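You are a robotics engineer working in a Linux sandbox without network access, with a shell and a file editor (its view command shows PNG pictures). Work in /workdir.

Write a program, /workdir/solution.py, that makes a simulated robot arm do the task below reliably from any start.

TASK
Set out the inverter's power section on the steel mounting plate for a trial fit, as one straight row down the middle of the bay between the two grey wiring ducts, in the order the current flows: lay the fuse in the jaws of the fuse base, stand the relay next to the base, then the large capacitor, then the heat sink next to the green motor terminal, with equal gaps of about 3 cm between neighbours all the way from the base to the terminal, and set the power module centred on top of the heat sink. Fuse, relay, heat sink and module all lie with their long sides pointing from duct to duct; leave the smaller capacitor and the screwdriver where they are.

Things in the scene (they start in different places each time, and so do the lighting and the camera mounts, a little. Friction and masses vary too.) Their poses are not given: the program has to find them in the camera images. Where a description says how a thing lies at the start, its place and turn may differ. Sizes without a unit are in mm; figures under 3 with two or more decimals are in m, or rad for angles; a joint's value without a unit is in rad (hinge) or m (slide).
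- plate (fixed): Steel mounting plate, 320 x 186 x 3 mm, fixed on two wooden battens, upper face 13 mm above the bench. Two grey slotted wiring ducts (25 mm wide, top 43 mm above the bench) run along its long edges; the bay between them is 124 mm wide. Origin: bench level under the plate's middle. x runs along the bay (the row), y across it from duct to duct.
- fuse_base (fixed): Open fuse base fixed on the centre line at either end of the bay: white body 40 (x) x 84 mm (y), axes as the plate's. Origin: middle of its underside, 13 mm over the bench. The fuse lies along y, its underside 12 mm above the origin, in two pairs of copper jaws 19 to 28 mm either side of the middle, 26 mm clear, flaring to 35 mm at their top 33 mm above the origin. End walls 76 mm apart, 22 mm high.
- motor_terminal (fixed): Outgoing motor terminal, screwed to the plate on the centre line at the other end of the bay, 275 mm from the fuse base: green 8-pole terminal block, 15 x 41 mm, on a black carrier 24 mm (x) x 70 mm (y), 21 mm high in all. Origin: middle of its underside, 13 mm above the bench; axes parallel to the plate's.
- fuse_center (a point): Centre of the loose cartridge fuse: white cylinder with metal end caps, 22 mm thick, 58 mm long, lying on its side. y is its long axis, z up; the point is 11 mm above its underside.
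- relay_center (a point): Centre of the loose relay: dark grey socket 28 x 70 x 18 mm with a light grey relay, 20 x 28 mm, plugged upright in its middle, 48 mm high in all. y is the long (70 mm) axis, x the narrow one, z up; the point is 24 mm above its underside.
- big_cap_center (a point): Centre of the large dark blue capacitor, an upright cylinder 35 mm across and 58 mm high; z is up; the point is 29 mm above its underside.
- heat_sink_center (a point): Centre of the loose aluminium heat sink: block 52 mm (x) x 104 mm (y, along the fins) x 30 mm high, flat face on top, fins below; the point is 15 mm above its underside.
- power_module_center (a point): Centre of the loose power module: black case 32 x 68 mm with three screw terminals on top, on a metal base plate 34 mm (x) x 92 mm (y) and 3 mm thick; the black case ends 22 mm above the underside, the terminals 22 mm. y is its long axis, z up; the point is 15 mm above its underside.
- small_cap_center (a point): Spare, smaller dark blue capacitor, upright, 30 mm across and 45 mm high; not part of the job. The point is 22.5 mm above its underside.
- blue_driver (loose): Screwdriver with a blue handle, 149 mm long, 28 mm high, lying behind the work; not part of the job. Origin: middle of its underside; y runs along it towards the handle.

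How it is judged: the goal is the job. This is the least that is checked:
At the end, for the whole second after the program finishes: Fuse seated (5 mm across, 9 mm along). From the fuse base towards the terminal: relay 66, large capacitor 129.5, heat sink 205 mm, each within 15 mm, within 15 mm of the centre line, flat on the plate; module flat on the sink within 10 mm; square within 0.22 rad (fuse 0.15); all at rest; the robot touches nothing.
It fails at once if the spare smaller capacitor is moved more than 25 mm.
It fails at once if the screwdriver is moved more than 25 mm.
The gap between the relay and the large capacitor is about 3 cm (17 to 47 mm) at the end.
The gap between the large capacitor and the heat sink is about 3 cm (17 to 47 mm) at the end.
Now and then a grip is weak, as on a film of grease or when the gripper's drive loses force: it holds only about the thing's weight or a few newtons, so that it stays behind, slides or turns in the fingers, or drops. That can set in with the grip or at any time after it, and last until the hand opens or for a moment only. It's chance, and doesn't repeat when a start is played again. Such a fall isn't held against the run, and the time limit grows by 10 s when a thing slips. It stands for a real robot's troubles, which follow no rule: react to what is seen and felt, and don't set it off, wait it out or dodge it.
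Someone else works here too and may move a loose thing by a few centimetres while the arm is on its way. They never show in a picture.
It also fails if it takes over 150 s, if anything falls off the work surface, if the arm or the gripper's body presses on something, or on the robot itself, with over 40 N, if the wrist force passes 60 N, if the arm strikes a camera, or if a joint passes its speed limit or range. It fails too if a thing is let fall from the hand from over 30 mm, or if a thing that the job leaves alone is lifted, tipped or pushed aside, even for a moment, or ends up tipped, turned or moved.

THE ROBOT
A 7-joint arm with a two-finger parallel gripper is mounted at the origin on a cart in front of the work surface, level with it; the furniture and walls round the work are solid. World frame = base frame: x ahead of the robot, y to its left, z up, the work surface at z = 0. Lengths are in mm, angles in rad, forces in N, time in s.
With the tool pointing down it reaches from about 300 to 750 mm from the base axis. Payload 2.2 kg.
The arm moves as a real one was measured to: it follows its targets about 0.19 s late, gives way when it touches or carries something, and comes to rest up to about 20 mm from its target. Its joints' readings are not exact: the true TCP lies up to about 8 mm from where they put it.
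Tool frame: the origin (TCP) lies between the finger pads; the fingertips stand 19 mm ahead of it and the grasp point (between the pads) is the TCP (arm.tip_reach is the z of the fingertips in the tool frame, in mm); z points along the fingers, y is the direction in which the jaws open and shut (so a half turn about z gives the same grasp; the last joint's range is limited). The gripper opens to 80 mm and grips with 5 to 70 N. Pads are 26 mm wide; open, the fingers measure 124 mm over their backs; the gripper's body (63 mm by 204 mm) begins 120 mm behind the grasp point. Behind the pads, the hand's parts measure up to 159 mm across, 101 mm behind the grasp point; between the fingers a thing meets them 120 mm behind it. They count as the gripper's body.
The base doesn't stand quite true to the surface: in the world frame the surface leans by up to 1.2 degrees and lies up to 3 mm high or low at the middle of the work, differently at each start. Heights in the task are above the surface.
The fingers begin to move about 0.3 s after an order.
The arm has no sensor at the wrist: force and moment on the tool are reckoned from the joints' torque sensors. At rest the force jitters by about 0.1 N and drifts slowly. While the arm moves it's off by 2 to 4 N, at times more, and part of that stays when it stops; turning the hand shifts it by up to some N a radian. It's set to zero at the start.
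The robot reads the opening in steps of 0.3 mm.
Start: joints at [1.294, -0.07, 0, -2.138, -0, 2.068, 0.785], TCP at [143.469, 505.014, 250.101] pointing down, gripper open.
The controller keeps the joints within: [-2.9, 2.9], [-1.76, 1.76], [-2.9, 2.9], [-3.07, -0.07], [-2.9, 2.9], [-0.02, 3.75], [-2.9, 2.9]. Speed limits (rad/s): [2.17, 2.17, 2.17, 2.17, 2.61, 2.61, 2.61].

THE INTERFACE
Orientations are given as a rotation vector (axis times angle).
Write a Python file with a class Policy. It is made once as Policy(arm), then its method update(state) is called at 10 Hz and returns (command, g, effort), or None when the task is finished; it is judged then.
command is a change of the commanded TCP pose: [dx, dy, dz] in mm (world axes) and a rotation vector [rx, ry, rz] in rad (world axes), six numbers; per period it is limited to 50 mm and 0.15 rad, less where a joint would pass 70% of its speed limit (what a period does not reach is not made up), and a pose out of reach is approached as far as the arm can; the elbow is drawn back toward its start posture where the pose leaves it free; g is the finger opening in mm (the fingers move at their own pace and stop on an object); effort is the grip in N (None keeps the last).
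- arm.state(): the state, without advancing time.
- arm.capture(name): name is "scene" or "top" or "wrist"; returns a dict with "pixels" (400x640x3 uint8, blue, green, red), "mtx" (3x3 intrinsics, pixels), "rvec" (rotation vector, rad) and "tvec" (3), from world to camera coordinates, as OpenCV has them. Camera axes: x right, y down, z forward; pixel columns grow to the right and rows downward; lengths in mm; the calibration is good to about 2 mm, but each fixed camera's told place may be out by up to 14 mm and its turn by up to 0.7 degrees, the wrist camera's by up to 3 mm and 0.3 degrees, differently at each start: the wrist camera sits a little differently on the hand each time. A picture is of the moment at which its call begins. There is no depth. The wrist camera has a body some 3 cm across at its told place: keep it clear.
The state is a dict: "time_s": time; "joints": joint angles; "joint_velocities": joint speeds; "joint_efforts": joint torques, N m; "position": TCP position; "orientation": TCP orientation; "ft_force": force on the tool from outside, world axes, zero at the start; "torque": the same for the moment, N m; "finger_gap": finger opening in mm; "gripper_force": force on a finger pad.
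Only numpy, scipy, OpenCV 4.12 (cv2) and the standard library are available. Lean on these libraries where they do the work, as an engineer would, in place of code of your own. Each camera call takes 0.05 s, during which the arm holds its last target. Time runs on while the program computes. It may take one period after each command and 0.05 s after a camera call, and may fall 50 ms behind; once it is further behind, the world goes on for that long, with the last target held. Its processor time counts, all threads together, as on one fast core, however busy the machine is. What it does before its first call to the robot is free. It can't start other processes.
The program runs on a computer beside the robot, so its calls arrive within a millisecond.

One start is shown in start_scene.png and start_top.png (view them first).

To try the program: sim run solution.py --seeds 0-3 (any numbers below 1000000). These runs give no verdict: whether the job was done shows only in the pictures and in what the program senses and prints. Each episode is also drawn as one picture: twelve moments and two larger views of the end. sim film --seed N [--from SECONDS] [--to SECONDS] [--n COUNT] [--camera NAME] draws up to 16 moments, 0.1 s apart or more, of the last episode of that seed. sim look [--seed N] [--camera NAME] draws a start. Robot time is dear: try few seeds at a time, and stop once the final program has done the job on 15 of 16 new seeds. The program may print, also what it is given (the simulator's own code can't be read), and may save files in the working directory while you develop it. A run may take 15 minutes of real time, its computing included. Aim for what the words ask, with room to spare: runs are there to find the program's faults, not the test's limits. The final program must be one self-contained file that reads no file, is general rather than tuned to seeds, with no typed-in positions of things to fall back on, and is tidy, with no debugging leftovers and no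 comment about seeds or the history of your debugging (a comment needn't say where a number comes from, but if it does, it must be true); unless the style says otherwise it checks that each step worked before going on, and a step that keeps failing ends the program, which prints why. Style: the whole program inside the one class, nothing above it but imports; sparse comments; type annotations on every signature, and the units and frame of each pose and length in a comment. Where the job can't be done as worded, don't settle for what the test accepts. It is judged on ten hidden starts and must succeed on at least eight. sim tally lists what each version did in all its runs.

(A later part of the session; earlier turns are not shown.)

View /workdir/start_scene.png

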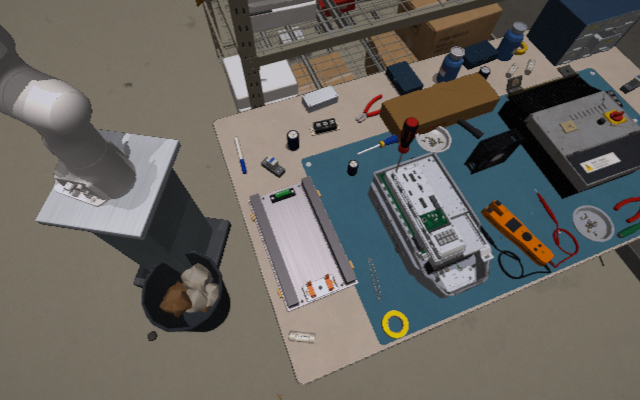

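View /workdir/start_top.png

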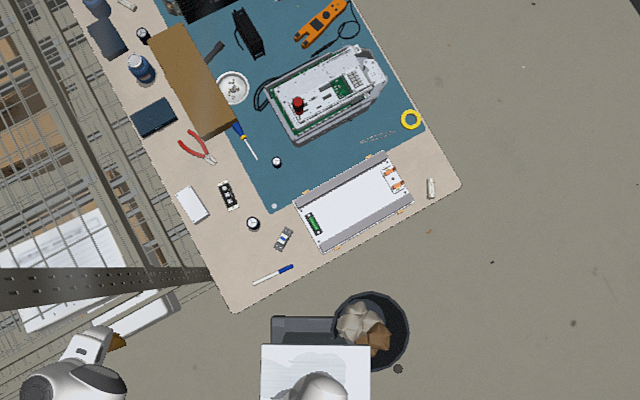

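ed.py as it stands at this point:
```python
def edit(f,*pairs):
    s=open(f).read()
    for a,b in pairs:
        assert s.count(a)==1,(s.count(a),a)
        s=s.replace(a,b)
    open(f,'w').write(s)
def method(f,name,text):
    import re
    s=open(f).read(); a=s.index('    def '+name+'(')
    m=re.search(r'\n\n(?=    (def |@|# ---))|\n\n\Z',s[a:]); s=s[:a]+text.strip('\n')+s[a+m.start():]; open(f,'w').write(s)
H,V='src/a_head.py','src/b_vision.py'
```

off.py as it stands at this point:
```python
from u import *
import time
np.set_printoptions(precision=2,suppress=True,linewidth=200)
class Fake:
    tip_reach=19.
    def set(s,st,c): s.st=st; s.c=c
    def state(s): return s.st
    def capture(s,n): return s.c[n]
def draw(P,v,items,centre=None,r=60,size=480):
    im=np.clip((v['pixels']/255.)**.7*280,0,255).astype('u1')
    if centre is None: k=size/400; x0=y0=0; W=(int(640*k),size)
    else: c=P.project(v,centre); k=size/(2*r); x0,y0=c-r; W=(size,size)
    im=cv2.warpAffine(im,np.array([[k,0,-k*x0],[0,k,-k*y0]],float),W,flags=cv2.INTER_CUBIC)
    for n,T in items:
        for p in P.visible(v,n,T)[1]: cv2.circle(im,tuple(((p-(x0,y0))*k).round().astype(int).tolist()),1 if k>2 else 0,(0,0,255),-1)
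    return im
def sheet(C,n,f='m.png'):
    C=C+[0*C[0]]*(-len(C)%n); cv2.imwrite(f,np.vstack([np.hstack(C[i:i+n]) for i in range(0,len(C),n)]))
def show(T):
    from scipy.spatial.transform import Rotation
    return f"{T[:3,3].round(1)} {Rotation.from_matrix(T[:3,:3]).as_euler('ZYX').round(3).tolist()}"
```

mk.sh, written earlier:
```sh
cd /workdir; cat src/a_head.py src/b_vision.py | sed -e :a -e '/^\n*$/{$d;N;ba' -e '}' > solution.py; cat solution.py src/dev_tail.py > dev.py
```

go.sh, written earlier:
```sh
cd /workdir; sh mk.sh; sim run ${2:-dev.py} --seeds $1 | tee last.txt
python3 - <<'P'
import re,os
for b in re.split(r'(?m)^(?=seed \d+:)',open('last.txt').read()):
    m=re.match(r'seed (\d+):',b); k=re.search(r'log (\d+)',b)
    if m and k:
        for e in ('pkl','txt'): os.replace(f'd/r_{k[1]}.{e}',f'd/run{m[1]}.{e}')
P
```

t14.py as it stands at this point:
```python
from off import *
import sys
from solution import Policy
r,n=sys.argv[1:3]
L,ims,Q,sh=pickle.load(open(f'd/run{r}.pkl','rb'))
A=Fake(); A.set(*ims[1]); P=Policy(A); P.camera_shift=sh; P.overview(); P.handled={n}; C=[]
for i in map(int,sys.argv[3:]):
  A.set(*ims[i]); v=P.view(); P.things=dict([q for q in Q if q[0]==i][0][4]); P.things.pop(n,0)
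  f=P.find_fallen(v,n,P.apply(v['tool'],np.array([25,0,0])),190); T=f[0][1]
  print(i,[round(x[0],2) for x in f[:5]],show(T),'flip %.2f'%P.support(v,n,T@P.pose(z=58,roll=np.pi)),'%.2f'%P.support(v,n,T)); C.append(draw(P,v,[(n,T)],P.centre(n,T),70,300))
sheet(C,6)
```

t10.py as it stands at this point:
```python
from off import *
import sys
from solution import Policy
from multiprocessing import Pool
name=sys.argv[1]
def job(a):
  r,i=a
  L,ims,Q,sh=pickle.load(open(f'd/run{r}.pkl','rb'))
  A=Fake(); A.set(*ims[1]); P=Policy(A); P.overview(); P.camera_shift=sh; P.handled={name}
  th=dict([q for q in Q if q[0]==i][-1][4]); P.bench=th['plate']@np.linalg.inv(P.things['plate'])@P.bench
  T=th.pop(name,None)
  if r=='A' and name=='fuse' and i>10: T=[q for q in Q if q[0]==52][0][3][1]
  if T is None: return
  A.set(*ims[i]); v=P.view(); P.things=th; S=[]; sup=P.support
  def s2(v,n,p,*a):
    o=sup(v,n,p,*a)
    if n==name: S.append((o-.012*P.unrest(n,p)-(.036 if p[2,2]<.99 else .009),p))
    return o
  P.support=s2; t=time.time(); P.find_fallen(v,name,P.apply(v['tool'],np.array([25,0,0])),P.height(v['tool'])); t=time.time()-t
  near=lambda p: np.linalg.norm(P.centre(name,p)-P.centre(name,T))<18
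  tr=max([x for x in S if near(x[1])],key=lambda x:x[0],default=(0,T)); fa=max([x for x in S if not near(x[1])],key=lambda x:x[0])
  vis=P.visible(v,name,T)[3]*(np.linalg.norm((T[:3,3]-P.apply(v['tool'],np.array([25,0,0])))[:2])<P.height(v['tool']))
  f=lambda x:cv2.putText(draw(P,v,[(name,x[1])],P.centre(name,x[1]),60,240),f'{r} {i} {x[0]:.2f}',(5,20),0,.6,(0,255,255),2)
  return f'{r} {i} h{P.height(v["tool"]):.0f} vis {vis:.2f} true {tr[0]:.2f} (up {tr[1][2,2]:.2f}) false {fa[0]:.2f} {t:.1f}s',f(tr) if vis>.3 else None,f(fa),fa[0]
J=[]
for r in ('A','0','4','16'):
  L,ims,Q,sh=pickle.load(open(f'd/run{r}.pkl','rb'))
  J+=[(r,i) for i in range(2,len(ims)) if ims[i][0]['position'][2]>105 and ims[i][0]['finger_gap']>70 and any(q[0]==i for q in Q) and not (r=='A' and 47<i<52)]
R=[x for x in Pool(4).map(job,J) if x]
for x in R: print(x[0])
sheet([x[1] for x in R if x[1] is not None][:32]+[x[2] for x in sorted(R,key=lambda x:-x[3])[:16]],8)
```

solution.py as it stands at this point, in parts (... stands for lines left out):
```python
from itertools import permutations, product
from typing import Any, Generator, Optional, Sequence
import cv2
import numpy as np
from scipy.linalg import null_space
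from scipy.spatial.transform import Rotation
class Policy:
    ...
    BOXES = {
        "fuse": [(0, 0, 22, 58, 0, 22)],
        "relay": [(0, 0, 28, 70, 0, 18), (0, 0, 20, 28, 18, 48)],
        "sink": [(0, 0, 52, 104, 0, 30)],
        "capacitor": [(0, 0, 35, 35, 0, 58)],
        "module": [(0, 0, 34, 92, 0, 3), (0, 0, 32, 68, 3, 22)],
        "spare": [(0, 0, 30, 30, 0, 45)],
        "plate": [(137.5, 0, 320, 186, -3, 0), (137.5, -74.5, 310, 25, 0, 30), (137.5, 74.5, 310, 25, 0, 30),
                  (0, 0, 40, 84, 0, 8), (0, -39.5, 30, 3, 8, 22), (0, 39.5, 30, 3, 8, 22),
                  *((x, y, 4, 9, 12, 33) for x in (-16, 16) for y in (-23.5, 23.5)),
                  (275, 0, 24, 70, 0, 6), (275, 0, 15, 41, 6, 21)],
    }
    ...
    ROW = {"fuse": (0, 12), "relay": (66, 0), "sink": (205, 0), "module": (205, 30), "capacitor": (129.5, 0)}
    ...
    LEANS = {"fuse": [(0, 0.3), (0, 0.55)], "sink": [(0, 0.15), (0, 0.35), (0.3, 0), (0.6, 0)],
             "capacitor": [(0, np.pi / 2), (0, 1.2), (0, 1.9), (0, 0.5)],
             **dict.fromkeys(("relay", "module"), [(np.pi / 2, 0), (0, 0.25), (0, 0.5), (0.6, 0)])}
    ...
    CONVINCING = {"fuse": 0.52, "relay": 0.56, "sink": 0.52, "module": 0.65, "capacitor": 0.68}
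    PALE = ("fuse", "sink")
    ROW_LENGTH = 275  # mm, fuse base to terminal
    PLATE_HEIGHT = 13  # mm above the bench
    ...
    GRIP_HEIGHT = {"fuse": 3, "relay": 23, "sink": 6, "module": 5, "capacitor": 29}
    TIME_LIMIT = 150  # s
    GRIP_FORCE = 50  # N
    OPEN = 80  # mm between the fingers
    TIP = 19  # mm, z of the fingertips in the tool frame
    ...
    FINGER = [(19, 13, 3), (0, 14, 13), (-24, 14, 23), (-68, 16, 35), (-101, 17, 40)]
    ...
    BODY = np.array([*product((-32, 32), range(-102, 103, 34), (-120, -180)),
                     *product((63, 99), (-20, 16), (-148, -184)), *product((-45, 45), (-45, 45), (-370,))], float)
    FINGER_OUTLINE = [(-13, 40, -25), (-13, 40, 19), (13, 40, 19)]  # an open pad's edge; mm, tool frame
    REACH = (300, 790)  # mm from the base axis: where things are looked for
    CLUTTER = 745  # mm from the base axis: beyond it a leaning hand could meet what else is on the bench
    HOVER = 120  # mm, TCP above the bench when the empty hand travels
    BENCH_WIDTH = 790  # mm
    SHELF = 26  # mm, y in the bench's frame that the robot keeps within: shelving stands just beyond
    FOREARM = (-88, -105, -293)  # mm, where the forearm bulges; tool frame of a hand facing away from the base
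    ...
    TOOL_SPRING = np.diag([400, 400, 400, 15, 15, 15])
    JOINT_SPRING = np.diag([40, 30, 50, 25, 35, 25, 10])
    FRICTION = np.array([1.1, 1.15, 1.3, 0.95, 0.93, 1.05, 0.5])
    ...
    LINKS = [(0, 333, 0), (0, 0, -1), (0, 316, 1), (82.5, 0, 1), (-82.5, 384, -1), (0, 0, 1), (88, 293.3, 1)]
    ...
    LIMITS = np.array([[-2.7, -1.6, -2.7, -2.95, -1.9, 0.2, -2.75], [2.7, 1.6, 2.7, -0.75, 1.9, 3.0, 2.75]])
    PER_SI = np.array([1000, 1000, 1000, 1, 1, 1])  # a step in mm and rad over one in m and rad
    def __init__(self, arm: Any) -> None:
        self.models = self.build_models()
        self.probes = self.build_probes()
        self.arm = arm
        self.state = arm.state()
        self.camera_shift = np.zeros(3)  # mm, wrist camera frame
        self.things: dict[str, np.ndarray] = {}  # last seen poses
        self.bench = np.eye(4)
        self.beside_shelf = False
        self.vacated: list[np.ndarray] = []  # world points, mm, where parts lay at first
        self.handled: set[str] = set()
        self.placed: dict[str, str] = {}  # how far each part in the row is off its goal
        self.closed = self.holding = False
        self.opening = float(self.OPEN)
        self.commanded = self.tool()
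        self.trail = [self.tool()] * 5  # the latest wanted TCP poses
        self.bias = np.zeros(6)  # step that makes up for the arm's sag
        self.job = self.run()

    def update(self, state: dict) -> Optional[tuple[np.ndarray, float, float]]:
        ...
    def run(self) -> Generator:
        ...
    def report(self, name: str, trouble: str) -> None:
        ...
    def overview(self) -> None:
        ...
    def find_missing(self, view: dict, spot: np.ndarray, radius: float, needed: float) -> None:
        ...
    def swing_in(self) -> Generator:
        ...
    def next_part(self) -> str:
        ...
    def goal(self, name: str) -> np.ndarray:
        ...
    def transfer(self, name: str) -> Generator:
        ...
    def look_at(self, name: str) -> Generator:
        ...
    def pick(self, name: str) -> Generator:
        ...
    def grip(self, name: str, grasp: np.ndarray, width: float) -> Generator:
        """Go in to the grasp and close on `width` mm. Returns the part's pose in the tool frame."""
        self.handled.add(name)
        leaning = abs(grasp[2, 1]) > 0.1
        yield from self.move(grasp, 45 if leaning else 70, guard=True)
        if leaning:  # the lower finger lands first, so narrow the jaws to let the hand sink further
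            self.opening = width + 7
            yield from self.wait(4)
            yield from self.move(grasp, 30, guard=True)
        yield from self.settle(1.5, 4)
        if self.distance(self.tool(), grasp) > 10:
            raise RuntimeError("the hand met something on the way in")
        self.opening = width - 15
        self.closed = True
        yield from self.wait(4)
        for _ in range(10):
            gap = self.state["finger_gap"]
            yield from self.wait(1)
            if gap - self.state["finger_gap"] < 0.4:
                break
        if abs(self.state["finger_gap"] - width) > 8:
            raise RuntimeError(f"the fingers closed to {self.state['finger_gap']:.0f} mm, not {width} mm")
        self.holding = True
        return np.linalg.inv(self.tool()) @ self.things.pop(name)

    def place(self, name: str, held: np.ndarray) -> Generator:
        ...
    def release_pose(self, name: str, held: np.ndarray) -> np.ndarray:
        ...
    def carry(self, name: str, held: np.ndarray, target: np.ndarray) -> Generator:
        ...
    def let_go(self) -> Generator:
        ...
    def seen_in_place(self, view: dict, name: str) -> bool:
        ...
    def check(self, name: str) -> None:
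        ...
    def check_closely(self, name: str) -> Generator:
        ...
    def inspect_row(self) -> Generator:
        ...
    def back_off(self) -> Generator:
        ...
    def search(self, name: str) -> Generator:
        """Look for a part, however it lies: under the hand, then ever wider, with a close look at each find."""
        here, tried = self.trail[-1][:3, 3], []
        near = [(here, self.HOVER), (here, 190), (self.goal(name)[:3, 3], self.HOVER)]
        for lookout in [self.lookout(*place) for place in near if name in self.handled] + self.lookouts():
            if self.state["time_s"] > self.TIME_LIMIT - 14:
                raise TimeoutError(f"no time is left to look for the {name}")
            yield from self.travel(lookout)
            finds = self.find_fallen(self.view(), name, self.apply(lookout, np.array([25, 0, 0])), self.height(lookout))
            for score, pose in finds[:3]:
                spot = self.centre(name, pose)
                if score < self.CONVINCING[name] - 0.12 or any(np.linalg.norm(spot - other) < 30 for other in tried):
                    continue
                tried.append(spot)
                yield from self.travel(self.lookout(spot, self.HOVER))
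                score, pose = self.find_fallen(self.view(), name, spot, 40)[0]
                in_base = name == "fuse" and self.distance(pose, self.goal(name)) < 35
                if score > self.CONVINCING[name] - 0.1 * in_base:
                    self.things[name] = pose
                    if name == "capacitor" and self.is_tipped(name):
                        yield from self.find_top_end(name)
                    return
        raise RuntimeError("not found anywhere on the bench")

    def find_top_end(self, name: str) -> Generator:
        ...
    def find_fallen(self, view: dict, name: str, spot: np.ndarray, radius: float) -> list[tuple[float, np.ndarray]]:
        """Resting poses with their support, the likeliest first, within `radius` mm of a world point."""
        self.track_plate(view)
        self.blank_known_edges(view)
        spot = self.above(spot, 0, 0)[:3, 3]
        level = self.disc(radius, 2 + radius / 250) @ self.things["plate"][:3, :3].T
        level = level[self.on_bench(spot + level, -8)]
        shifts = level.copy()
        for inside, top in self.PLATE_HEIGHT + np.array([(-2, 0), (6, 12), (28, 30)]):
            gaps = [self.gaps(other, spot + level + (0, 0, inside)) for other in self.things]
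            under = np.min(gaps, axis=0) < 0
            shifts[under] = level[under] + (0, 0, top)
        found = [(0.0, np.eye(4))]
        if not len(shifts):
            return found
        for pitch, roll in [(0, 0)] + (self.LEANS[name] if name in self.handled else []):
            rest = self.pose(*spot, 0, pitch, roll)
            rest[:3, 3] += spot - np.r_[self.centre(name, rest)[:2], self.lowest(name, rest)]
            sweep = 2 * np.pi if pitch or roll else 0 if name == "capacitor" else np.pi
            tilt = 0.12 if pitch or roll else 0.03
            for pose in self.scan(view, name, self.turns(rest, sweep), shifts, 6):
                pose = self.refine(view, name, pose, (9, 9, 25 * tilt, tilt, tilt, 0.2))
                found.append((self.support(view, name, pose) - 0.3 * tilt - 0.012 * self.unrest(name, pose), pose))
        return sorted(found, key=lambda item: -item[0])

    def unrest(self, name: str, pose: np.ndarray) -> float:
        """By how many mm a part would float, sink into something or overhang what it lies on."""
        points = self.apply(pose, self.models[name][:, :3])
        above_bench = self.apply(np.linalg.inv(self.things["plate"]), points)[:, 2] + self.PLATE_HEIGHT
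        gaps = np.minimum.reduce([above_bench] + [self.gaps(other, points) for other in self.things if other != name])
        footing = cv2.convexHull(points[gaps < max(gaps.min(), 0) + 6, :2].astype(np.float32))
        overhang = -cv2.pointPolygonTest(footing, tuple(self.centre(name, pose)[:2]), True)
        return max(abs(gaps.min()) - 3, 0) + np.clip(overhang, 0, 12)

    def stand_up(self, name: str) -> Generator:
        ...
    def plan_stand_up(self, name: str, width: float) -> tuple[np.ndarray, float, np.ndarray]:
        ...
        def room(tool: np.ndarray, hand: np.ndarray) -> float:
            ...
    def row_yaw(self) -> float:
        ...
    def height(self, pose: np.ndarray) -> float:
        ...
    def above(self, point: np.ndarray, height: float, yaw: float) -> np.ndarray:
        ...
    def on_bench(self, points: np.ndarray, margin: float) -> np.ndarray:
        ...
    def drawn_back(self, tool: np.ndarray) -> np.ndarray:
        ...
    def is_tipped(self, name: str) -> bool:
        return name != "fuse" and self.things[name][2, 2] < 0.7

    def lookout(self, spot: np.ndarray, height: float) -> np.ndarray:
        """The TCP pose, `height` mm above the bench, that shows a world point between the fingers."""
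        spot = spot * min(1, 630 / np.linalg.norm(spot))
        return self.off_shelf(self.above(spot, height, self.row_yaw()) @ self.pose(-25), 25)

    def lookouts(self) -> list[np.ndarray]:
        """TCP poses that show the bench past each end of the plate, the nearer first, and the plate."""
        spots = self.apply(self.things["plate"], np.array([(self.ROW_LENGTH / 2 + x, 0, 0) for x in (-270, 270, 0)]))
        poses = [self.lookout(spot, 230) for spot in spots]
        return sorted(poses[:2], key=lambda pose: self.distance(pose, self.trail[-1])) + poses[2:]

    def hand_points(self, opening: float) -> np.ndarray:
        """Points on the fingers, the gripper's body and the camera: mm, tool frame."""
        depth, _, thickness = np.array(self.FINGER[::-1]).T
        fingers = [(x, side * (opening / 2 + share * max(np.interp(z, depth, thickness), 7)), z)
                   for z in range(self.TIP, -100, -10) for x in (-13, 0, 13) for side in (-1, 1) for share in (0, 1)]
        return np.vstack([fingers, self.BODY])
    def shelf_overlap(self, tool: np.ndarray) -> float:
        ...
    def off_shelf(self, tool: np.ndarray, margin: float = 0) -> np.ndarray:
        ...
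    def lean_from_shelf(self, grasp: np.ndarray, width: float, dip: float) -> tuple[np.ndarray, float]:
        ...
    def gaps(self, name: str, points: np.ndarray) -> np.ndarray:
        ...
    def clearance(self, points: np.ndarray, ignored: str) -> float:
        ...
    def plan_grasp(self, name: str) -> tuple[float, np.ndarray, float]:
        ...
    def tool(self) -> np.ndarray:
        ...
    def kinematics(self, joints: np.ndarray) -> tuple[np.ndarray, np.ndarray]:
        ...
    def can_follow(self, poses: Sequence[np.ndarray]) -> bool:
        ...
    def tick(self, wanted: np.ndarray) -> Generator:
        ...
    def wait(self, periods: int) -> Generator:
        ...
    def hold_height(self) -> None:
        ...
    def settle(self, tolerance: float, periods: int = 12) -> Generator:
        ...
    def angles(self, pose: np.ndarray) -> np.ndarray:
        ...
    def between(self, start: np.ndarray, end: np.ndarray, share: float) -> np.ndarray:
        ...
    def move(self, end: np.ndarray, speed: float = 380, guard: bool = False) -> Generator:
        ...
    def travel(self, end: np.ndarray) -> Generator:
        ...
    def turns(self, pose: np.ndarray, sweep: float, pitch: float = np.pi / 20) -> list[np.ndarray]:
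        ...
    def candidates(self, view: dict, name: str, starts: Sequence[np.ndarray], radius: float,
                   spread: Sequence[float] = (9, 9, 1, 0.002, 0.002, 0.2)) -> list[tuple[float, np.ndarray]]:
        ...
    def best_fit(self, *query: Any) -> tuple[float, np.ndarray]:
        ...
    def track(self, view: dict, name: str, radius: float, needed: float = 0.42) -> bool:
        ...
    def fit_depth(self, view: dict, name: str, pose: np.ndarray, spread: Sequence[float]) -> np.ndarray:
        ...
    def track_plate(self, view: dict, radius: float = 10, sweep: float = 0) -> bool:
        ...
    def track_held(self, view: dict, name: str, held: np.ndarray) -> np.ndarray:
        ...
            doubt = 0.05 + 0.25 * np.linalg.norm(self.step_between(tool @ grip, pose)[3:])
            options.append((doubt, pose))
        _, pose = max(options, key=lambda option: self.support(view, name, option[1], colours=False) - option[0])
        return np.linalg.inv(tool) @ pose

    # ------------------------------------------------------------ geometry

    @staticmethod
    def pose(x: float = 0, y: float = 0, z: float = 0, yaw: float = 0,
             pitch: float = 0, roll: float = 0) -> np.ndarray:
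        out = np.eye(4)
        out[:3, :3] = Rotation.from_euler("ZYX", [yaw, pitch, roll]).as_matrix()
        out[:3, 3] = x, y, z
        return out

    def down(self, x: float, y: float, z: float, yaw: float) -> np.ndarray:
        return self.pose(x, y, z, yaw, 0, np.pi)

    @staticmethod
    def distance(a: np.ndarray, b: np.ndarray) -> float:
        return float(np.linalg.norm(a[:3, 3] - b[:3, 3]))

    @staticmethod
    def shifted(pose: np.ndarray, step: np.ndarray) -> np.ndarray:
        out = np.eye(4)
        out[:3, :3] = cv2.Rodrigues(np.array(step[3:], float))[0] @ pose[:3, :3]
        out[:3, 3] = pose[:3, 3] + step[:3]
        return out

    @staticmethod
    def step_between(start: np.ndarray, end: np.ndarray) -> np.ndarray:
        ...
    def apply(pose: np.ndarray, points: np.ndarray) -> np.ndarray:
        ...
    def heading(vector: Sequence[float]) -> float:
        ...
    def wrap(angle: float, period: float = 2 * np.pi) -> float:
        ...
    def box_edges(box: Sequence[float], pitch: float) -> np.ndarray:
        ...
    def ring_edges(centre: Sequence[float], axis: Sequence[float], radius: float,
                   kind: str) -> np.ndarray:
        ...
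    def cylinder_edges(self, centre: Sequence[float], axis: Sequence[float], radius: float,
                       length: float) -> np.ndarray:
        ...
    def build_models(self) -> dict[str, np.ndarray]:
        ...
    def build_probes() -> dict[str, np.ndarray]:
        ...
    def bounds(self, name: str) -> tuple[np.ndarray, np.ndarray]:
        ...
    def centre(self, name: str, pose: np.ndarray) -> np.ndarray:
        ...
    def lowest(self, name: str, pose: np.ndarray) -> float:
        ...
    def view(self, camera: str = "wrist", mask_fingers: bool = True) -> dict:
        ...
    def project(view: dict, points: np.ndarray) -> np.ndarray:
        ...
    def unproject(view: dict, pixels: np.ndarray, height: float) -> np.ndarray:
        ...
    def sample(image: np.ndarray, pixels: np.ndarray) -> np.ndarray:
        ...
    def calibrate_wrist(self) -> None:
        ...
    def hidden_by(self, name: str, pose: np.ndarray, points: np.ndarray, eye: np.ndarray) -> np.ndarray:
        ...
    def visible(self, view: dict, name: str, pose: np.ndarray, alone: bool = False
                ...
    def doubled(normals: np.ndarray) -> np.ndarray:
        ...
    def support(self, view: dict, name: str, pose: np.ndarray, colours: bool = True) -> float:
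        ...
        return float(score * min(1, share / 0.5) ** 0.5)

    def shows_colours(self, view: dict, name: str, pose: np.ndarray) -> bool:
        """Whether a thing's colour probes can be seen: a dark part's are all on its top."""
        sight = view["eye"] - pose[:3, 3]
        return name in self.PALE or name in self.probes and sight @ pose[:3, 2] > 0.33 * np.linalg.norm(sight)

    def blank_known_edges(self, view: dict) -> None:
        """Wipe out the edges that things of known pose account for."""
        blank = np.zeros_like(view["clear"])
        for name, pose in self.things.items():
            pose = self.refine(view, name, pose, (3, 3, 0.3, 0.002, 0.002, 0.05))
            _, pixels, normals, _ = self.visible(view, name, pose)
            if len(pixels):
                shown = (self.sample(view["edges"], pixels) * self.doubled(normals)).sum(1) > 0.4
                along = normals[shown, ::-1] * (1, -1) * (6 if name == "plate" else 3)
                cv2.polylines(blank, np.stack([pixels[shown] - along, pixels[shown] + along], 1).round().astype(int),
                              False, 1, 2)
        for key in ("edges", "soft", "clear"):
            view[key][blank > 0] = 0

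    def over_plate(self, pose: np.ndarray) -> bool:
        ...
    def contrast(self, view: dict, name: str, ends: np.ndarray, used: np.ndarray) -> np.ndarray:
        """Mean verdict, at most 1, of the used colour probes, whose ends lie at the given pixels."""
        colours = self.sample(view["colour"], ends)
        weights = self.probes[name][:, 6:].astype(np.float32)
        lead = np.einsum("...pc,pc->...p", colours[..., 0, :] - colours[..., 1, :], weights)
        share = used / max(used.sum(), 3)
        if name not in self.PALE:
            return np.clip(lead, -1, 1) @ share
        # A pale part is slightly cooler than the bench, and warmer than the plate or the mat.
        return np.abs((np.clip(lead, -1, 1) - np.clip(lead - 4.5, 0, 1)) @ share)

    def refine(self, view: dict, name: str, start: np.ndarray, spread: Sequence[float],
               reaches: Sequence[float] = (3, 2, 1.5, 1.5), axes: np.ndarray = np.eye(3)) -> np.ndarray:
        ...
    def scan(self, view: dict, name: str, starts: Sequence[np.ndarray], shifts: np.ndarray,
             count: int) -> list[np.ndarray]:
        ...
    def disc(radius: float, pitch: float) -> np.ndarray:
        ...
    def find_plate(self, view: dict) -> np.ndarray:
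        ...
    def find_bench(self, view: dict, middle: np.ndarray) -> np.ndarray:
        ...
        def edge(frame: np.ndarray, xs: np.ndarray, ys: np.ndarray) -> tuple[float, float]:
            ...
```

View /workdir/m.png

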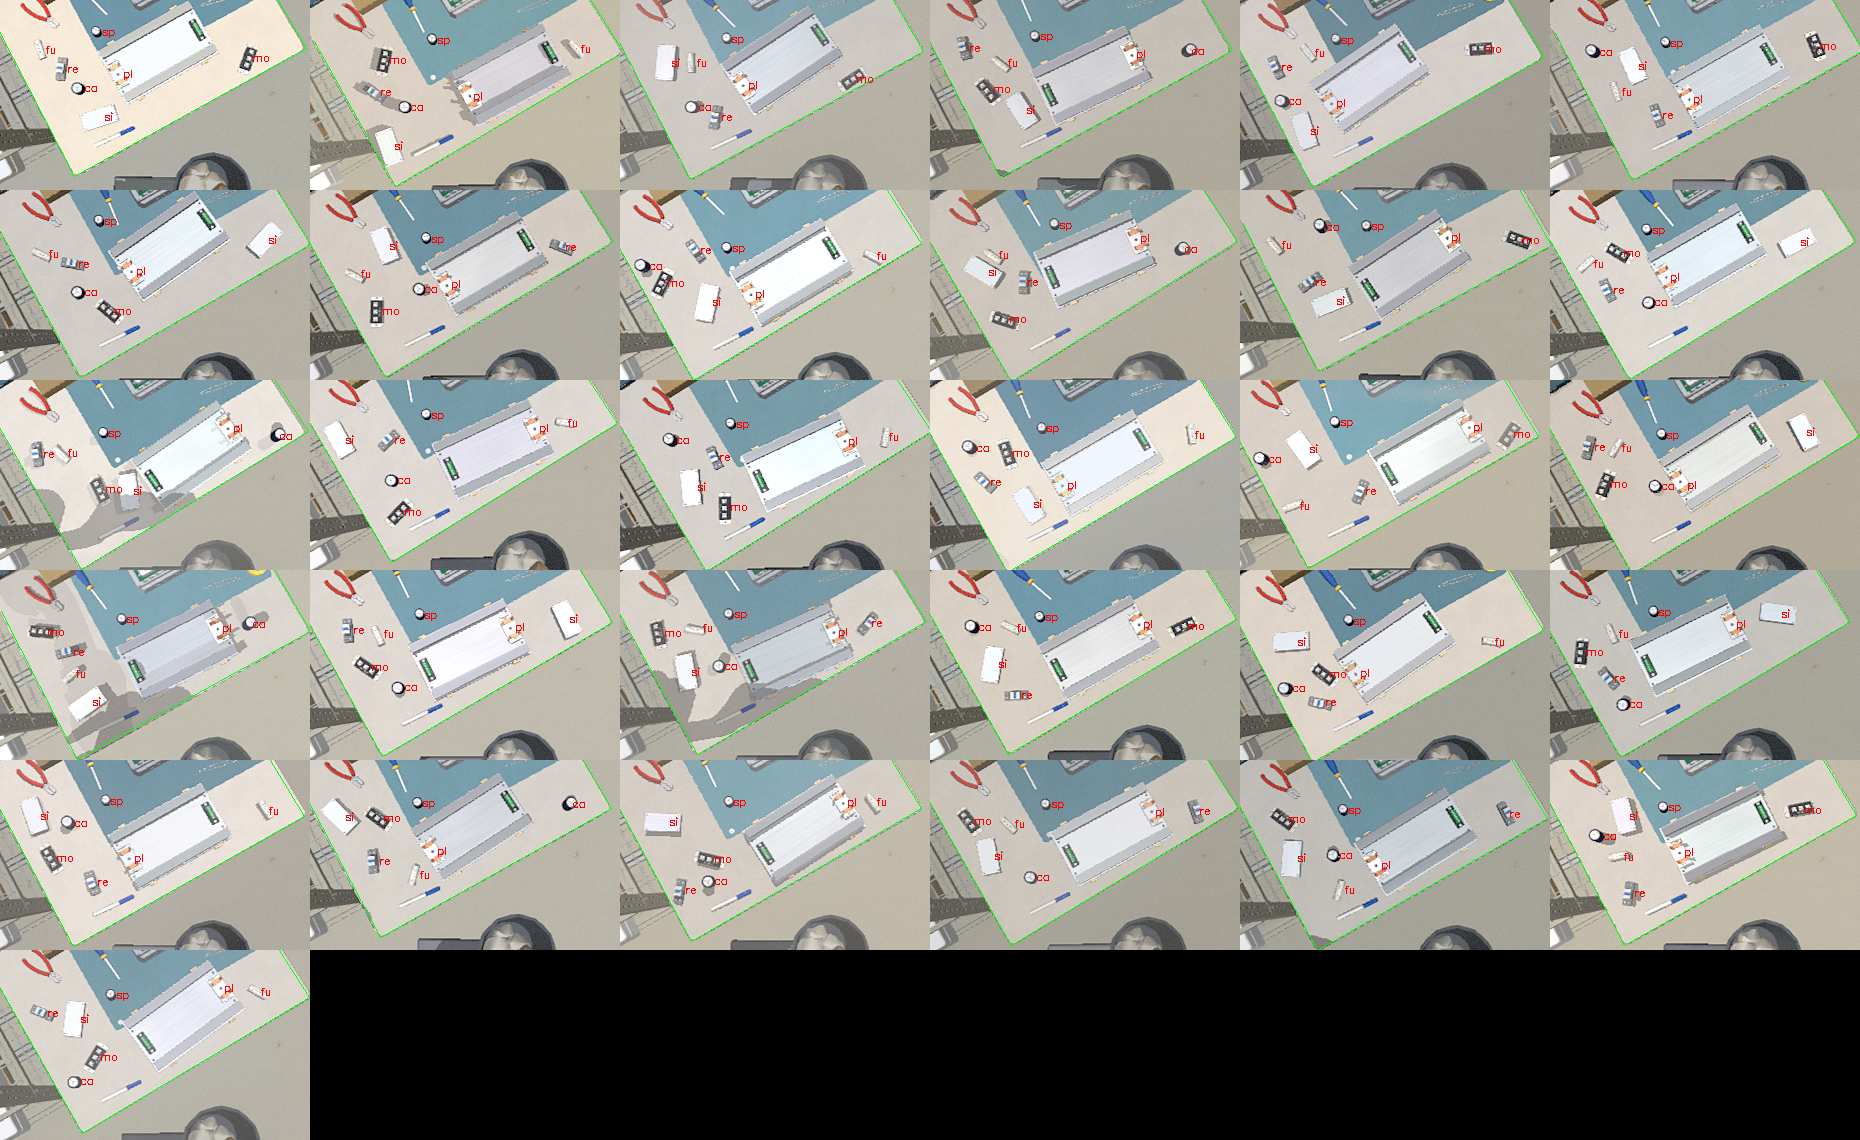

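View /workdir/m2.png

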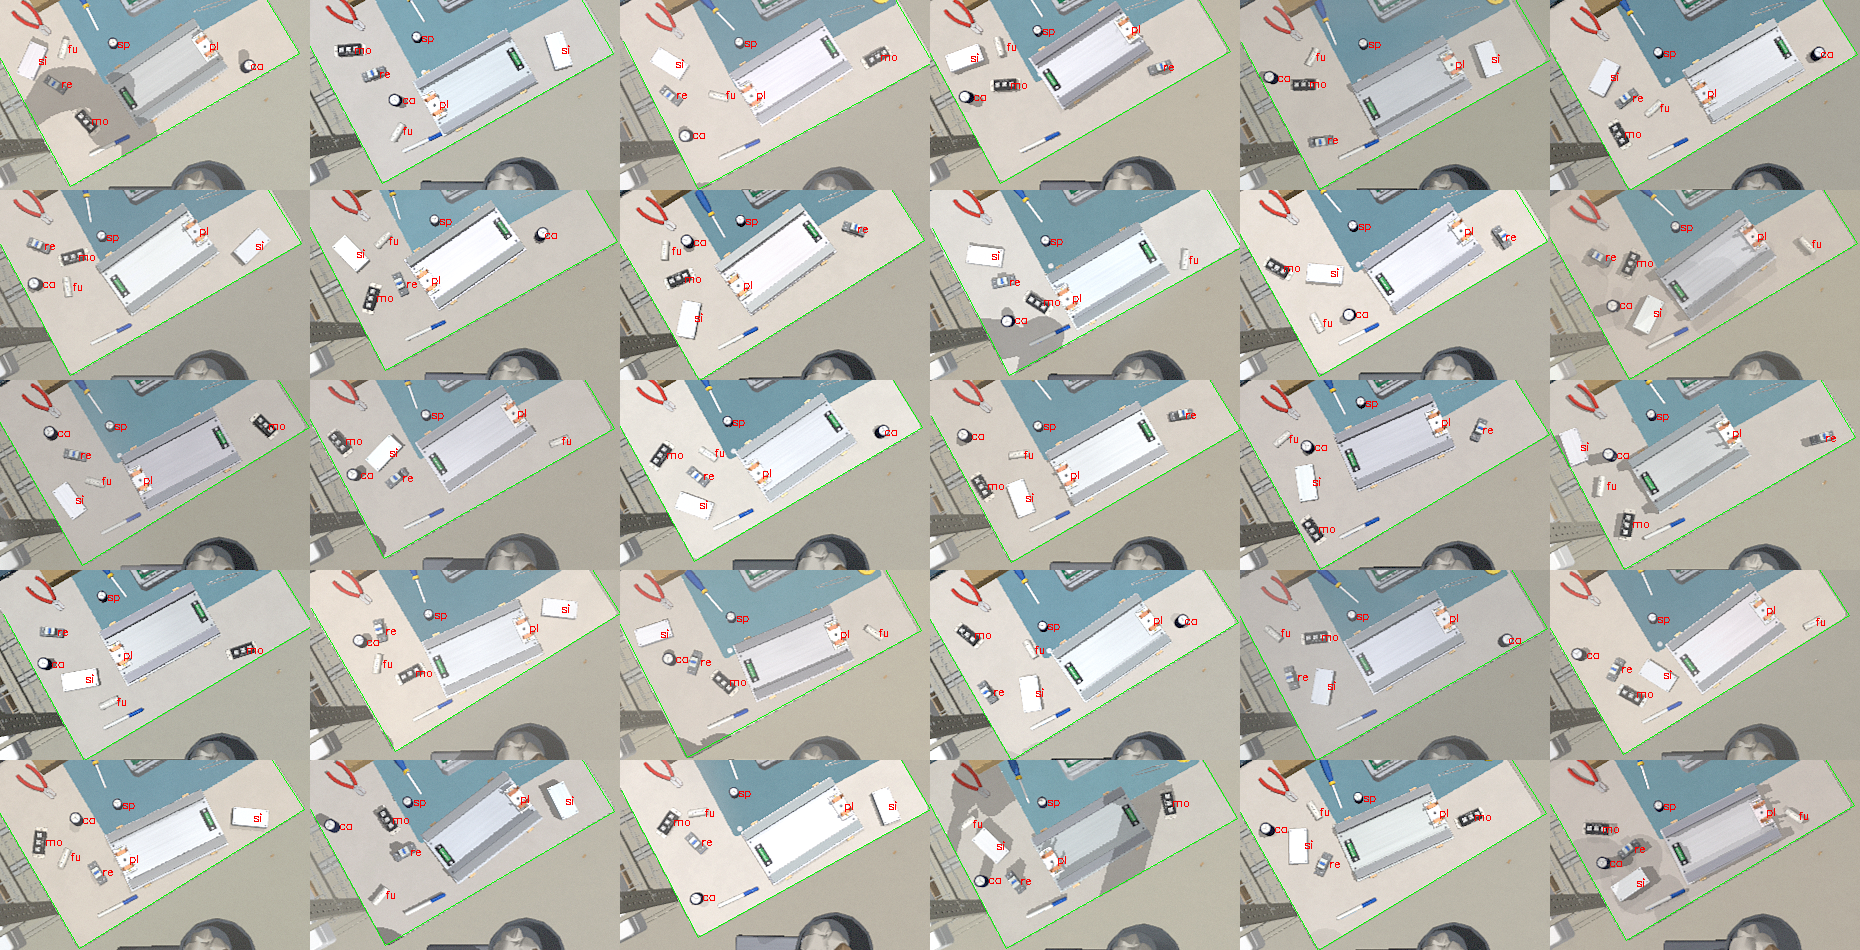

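```bash
cd /workdir && export OMP_NUM_THREADS=1 && python3 - <<'E'
from ed import *
edit(V,("lead - 4.5","lead - 7.5"))
method(H,'lookouts','''
    def lookouts(self) -> list[np.ndarray]:
        """TCP poses that show the bench left of the plate, near and far, then the plate and what is right of it."""
        middle = self.apply(self.things["plate"], np.array([self.ROW_LENGTH / 2, 0, 0]))
        offsets = np.array([(0, 270, 0), (130, 270, 0), (0, 0, 0), (0, -270, 0)])  # mm beyond and left of the middle
        return [self.lookout(spot, 230) for spot in self.apply(self.pose(*middle, self.row_yaw()), offsets)]
''')
edit(H,("spot * min(1, 630 /","spot * min(1, 690 /"),
("""        level = self.disc(radius, 2 + radius / 250) @ self.things["plate"][:3, :3].T
        level = level[self.on_bench(spot + level, -8)]
        shifts = level.copy()
        for inside, top in self.PLATE_HEIGHT + np.array([(-2, 0), (6, 12), (28, 30)]):
            gaps = [self.gaps(other, spot + level + (0, 0, inside)) for other in self.things]
            under = np.min(gaps, axis=0) < 0
            shifts[under] = level[under] + (0, 0, top)
""","""        shifts = self.resting_places(spot, radius) - spot
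"""),
("""    def unrest(""",'''    def resting_places(self, spot: np.ndarray, radius: float) -> np.ndarray:
        """Free world points (mm) on the bench, the plate, its fittings or the sink, round a spot on the bench."""
        floor = spot + self.disc(radius, 2 + radius / 250) @ self.things["plate"][:3, :3].T
        points = floor.copy()
        # What could lie underneath: a height inside it and that of its top, mm above the bench.
        for other, inside, top in (("plate", 11, 13), ("plate", 19, 25), ("plate", 41, 43), ("sink", 41, 43)):
            if other in self.things:
                under = self.gaps(other, floor + (0, 0, inside)) < 0
                points[under] = floor[under] + (0, 0, top)
        free = self.on_bench(floor, -8)
        for other in self.things.keys() - {"plate"}:
            free &= self.gaps(other, points + (0, 0, 11)) > 3
        return points[free]

    def unrest('''),
("""        if abs(self.state["finger_gap"] - width) > 8:
""","""        if abs(self.state["finger_gap"] - width) > 8:
            spot = self.centre(name, self.things[name])
            if self.is_among(spot, self.misses):
                del self.things[name]
            self.misses.append(spot)
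"""),
("""        here, tried = self.trail[-1][:3, 3], []
""","""        tried, self.misses = self.misses, []
        here = self.trail[-1][:3, 3]
"""),
("any(np.linalg.norm(spot - other) < 30 for other in tried)","self.is_among(spot, tried)"),
("""        self.handled: set""","""        self.misses: list[np.ndarray] = []  # world points, mm, where the fingers found no part
        self.handled: set"""),
("""        self.holding = True
""","""        self.holding, self.misses = True, []
"""))
edit(V,("""    @staticmethod
    def shifted(""",'''    @staticmethod
    def is_among(point: np.ndarray, others: Sequence[np.ndarray]) -> bool:
        """Whether a world point is within 30 mm of any of the others."""
        return any(np.linalg.norm(point - other) < 30 for other in others)

    @staticmethod
    def shifted('''))
E
sh mk.sh; sed -i "s/for r in ('A','0','4','16'):/for r in ('A','0','4','C','46'):/" t10.py; python3 t10.py fuse | awk '{ if ($5>0.3) t=t" "$1"/"$3":"$7; f=f" "$11} END{print "T",t; print "F",f}'; python3 t14.py C fuse 3 4 5 6 7 | cut -c1-150; python3 - <<'E'
from off import *
from solution import Policy
for r in ('C','0','100','101','102','46','69','203'):
  L,ims,Q,sh=pickle.load(open(f'd/run{r}.pkl','rb')); A=Fake(); A.set(*ims[1]); P=Policy(A); P.overview(); P.state=ims[2][0]; P.trail=[P.tool()]*5
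  print(r,[(l[:2,3].round().tolist(),P.can_follow([l])) for l in P.lookouts()])
E
```

```text
T  A/h112:0.67 A/h183:0.37 A/h182:0.53 A/h233:0.51 A/h229:0.25 A/h116:0.73 0/h119:0.73 4/h122:0.66 4/h114:0.69 4/h192:0.32 C/h121:0.00 46/h221:0.00 46/h122:0.69 46/h123:0.65 46/h192:0.41
F  0.50 0.30 0.30 0.42 0.35 0.32 0.43 0.15 0.32 0.43 0.45 0.50 0.41 0.46 0.50 0.43 0.27 0.33 0.32 0.32 0.49 0.34 0.57 0.47 0.36 0.13 0.33 0.35 0.43 0.37 0.10 0.39 0.50 0.44 0.33 0.39 0.27 0.43 0.24 0.34 0.45
3 [np.float64(0.46), np.float64(0.41), np.float64(0.4), np.float64(0.37), np.float64(0.37)] [387.5 149.1  19. ] [0.161, -0.008, 0.512] flip -0.19 0.50
4 [np.float64(0.53), np.float64(0.43), np.float64(0.41), np.float64(0.41), np.float64(0.39)] [374.1 153.8   3.3] [0.111, -0.0, -0.001] flip -0.01 0.54
5 [np.float64(0.6), np.float64(0.58), np.float64(0.54), np.float64(0.53), np.float64(0.52)] [ 587.2 -275.9   14. ] [1.013, -0.025, 0.432] flip 0.07 0.
6 [np.float64(0.53), np.float64(0.48), np.float64(0.42), np.float64(0.37), np.float64(0.34)] [ 587.8 -278.     6.3] [1.155, 0.014, 0.327] flip 0.18 0.
7 [np.float64(0.46), np.float64(0.4), np.float64(0.34), np.float64(0.34), np.float64(0.32)] [ 608.8 -285.1   12.2] [-1.917, -0.018, 0.609] flip 0.24 0
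C [([466.0, 215.0], True), ([577.0, 282.0], True), ([605.0, -16.0], True), ([638.0, -215.0], True)]
0 [([472.0, 263.0], True), ([581.0, 323.0], True), ([566.0, 26.0], True), ([636.0, -214.0], True)]
100 [([459.0, 233.0], True), ([576.0, 288.0], True), ([563.0, -11.0], True), ([626.0, -243.0], True)]
101 [([413.0, 172.0], True), ([524.0, 239.0], True), ([553.0, -59.0], True), ([622.0, -263.0], True)]
102 [([455.0, 239.0], True), ([571.0, 297.0], True), ([576.0, -2.0], True), ([634.0, -223.0], True)]
46 [([368.0, 181.0], True), ([480.0, 248.0], True), ([509.0, -46.0], True), ([621.0, -264.0], True)]
69 [([403.0, 98.0], True), ([512.0, 170.0], True), ([551.0, -127.0], True), ([603.0, -308.0], True)]
203 [([451.0, 276.0], True), ([567.0, 333.0], True), ([569.0, 33.0], True), ([642.0, -196.0], True)]
```

```bash
cd /workdir && export OMP_NUM_THREADS=1 && python3 - <<'E'
from ed import *
edit(H,("spot * min(1, 690 /","spot * min(1, (self.CLUTTER - 80) /"),
("""                found.append((self.support(view, name, pose) - 0.3 * tilt - 0.012 * self.unrest(name, pose), pose))
""","""                score = min(self.support(view, name, pose), self.support(view, name, pose, colours=False) + 0.15)
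                found.append((score - 0.3 * tilt - 0.012 * self.unrest(name, pose), pose))
"""),("self.blank_known_edges(view)","self.blank_known(view, name in self.PALE)"))
edit(V,('''    def blank_known_edges(self, view: dict) -> None:
        """Wipe out the edges that things of known pose account for."""''','''    def blank_known(self, view: dict, whole: bool) -> None:
        """Wipe out the edges that things of known pose account for, and if `whole` all of each loose one."""'''),
("""                              False, 1, 2)
""","""                              False, 1, 2)
                if whole and name != "plate":
                    cv2.fillConvexPoly(blank, cv2.convexHull(pixels.round().astype(np.int32)), 1)
"""))
E
sh mk.sh; python3 t10.py fuse | awk '{ if ($5>0.3) t=t" "$1"/"$3":"$7; f=f" "$11} END{print "T",t; print "F",f}'; python3 t14.py C fuse 3 4 5 6 7 | cut -c1-30; awk 'length>120' solution.py
(cat dev.py; cat <<'E'
_D=Policy
class Policy(_D):
    def overview(s):
        super().overview(); del s.things['fuse']; del s.things['module']
E
) > dev2.py; sh go.sh 302 dev2.py; grep "GRIP" d/run302.txt
```

```text
T 
F 
3 [np.float64(0.39), np.float6
4 [np.float64(0.49), np.float6
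5 [np.float64(0.43), np.float6
6 [np.float64(0.5), np.float64
7 [np.float64(0.53), np.float6
seed 302: ran (112.36 s, 6.91 s of it while the program computed)
  peaks (forces smoothed over 0.04 s; joint_speed as a share of its limit): {'wrist_N': 8.4, 'joint_speed': 0.47}; upsets: ['relay was moved 35 mm at 4.6 s']
  printed:
    log 30804
    17 s, fuse: not found anywhere on the bench.
    95 s, capacitor: the grip went weak, so it was put back.
    Done. Seen off the goal, along and across the row: fuse +0.8 +2.5 mm -0.00 rad, relay -0.3 -0.3 mm -0.01 rad, sink +2.9 +1.4 mm -0.00 rad, module +1.6 -1.3 mm -0.01 rad, capacitor +0.5 +1.5 mm +0.00 rad
    log 30804
seed 302 drawn, picture: /workdir/pics/film_43_302.png
1 run
28.9 v15 GRIP fuse open 44 room 56.8
41.8 v21 GRIP relay open 42 room 14.5
55.7 v27 GRIP sink open 74 room 27.5
79.0 v38 GRIP module open 54 room 48.2
92.1 v44 GRIP capacitor open 57 room 63.5
98.5 v46 GRIP capacitor open 57 room 61.9
multiprocessing.pool.RemoteTraceback: 
"""
Traceback (most recent call last):
  File "/workdir/t10.py", line 19, in job
    P.support=s2; t=time.time(); P.find_fallen(v,name,P.apply(v['tool'],np.array([25,0,0])),P.height(v['tool'])); t=time.time()-t
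                                 ~~~~~~~~~~~~~^^^^^^^^^^^^^^^^^^^^^^^^^^^^^^^^^^^^^^^^^^^^^^^^^^^^^^^^^^^^^^^^^^
  File "/workdir/solution.py", line 435, in find_fallen
    score = min(self.support(view, name, pose), self.support(view, name, pose, colours=False) + 0.15)
                                                ~~~~~~~~~~~~^^^^^^^^^^^^^^^^^^^^^^^^^^^^^^^^^
TypeError: job.<locals>.s2() got an unexpected keyword argument 'colours'
"""

The above exception was the direct cause of the following exception:

Traceback (most recent call last):
  File "/workdir/t10.py", line 29, in <module>
    R=[x for x in Pool(4).map(job,J) if x]
                  ~~~~~~~~~~~^^^^^^^
TypeError: job.<locals>.s2() got an unexpected keyword argument 'colours'
```

```bash
cd /workdir && export OMP_NUM_THREADS=1 && cat > t18.py <<'E'
from off import *
import sys
from solution import Policy
n='fuse'; C=[]
for r,idx in (('302',range(3,15)),('C',(4,6,7)),('100',(3,)),('101',(3,)),('102',(3,)),('103',(3,)),('104',(3,)),('21',(3,)),('69',(3,)),('27',(3,)),('52',(3,)),('A',(12,29,30,47,52))):
  L,ims,Q,sh=pickle.load(open(f'd/run{r}.pkl','rb'))
  A=Fake(); A.set(*ims[1]); P=Policy(A); P.camera_shift=sh; P.overview(); P.handled={n}
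  for i in idx:
    if ims[i][0]['position'][2]>160: continue
    A.set(*ims[i]); v=P.view(); P.things=dict([q for q in Q if q[0]==i][0][4]); P.things.pop(n,0)
    f=P.find_fallen(v,n,P.apply(v['tool'],np.array([25,0,0])),110); T=f[0][1]
    pts,px,nm,_=P.visible(v,n,T); e=(P.sample(v['edges'],px)*P.doubled(nm)).sum(1); ax=P.project(v,P.apply(T,np.array([[0,-9,11],[0,9,11.]]))); ax=ax[1]-ax[0]; al=abs(nm@ax)/np.linalg.norm(ax)>.6
    t=f'{r} {i} {f[0][0]:.2f} s{P.support(v,n,T):.2f} e{P.support(v,n,T,False):.2f} ends {e[al].mean():.2f} sides {e[~al].mean():.2f} n{len(e)}'; print(t); C.append(cv2.putText(draw(P,v,[(n,T)],P.centre(n,T),60,240),t,(3,15),0,.5,(0,0,255)))
sheet(C,8)
E
python3 t18.py
```

View /workdir/m.png

```text
302 4 0.26 s0.26 e0.14 ends 0.25 sides 0.06 n27
302 6 0.52 s0.60 e0.37 ends 0.15 sides 0.59 n82
302 9 0.45 s0.61 e0.48 ends 0.41 sides 0.54 n93
302 11 0.24 s0.40 e0.27 ends -0.06 sides 0.38 n50
302 13 0.56 s0.64 e0.42 ends 0.19 sides 0.66 n82
302 14 0.62 s0.69 e0.48 ends 0.40 sides 0.56 n90
C 4 0.22 s0.23 e0.10 ends 0.17 sides 0.08 n27
C 6 0.56 s0.67 e0.55 ends 0.08 sides 0.85 n42
C 7 0.41 s0.52 e0.46 ends 0.08 sides 0.93 n38
100 3 0.65 s0.70 e0.51 ends 0.43 sides 0.59 n90
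101 3 0.60 s0.68 e0.46 ends 0.33 sides 0.59 n93
102 3 0.61 s0.68 e0.47 ends 0.36 sides 0.59 n90
103 3 0.61 s0.68 e0.47 ends 0.38 sides 0.57 n90
104 3 0.64 s0.70 e0.50 ends 0.45 sides 0.56 n90
21 3 0.56 s0.65 e0.42 ends 0.29 sides 0.56 n90
69 3 0.58 s0.66 e0.44 ends 0.37 sides 0.52 n90
27 3 0.58 s0.66 e0.44 ends 0.37 sides 0.51 n90
52 3 0.55 s0.65 e0.41 ends 0.21 sides 0.64 n90
A 12 0.53 s0.64 e0.47 ends 0.46 sides 0.48 n49
A 29 0.35 s0.36 e0.36 ends 0.39 sides 0.31 n69
A 30 0.13 s0.17 e0.12 ends 0.20 sides 0.02 n67
A 47 0.28 s0.38 e0.31 ends -0.10 sides 0.62 n46
A 52 0.73 s0.77 e0.62 ends 0.49 sides 0.78 n78
```

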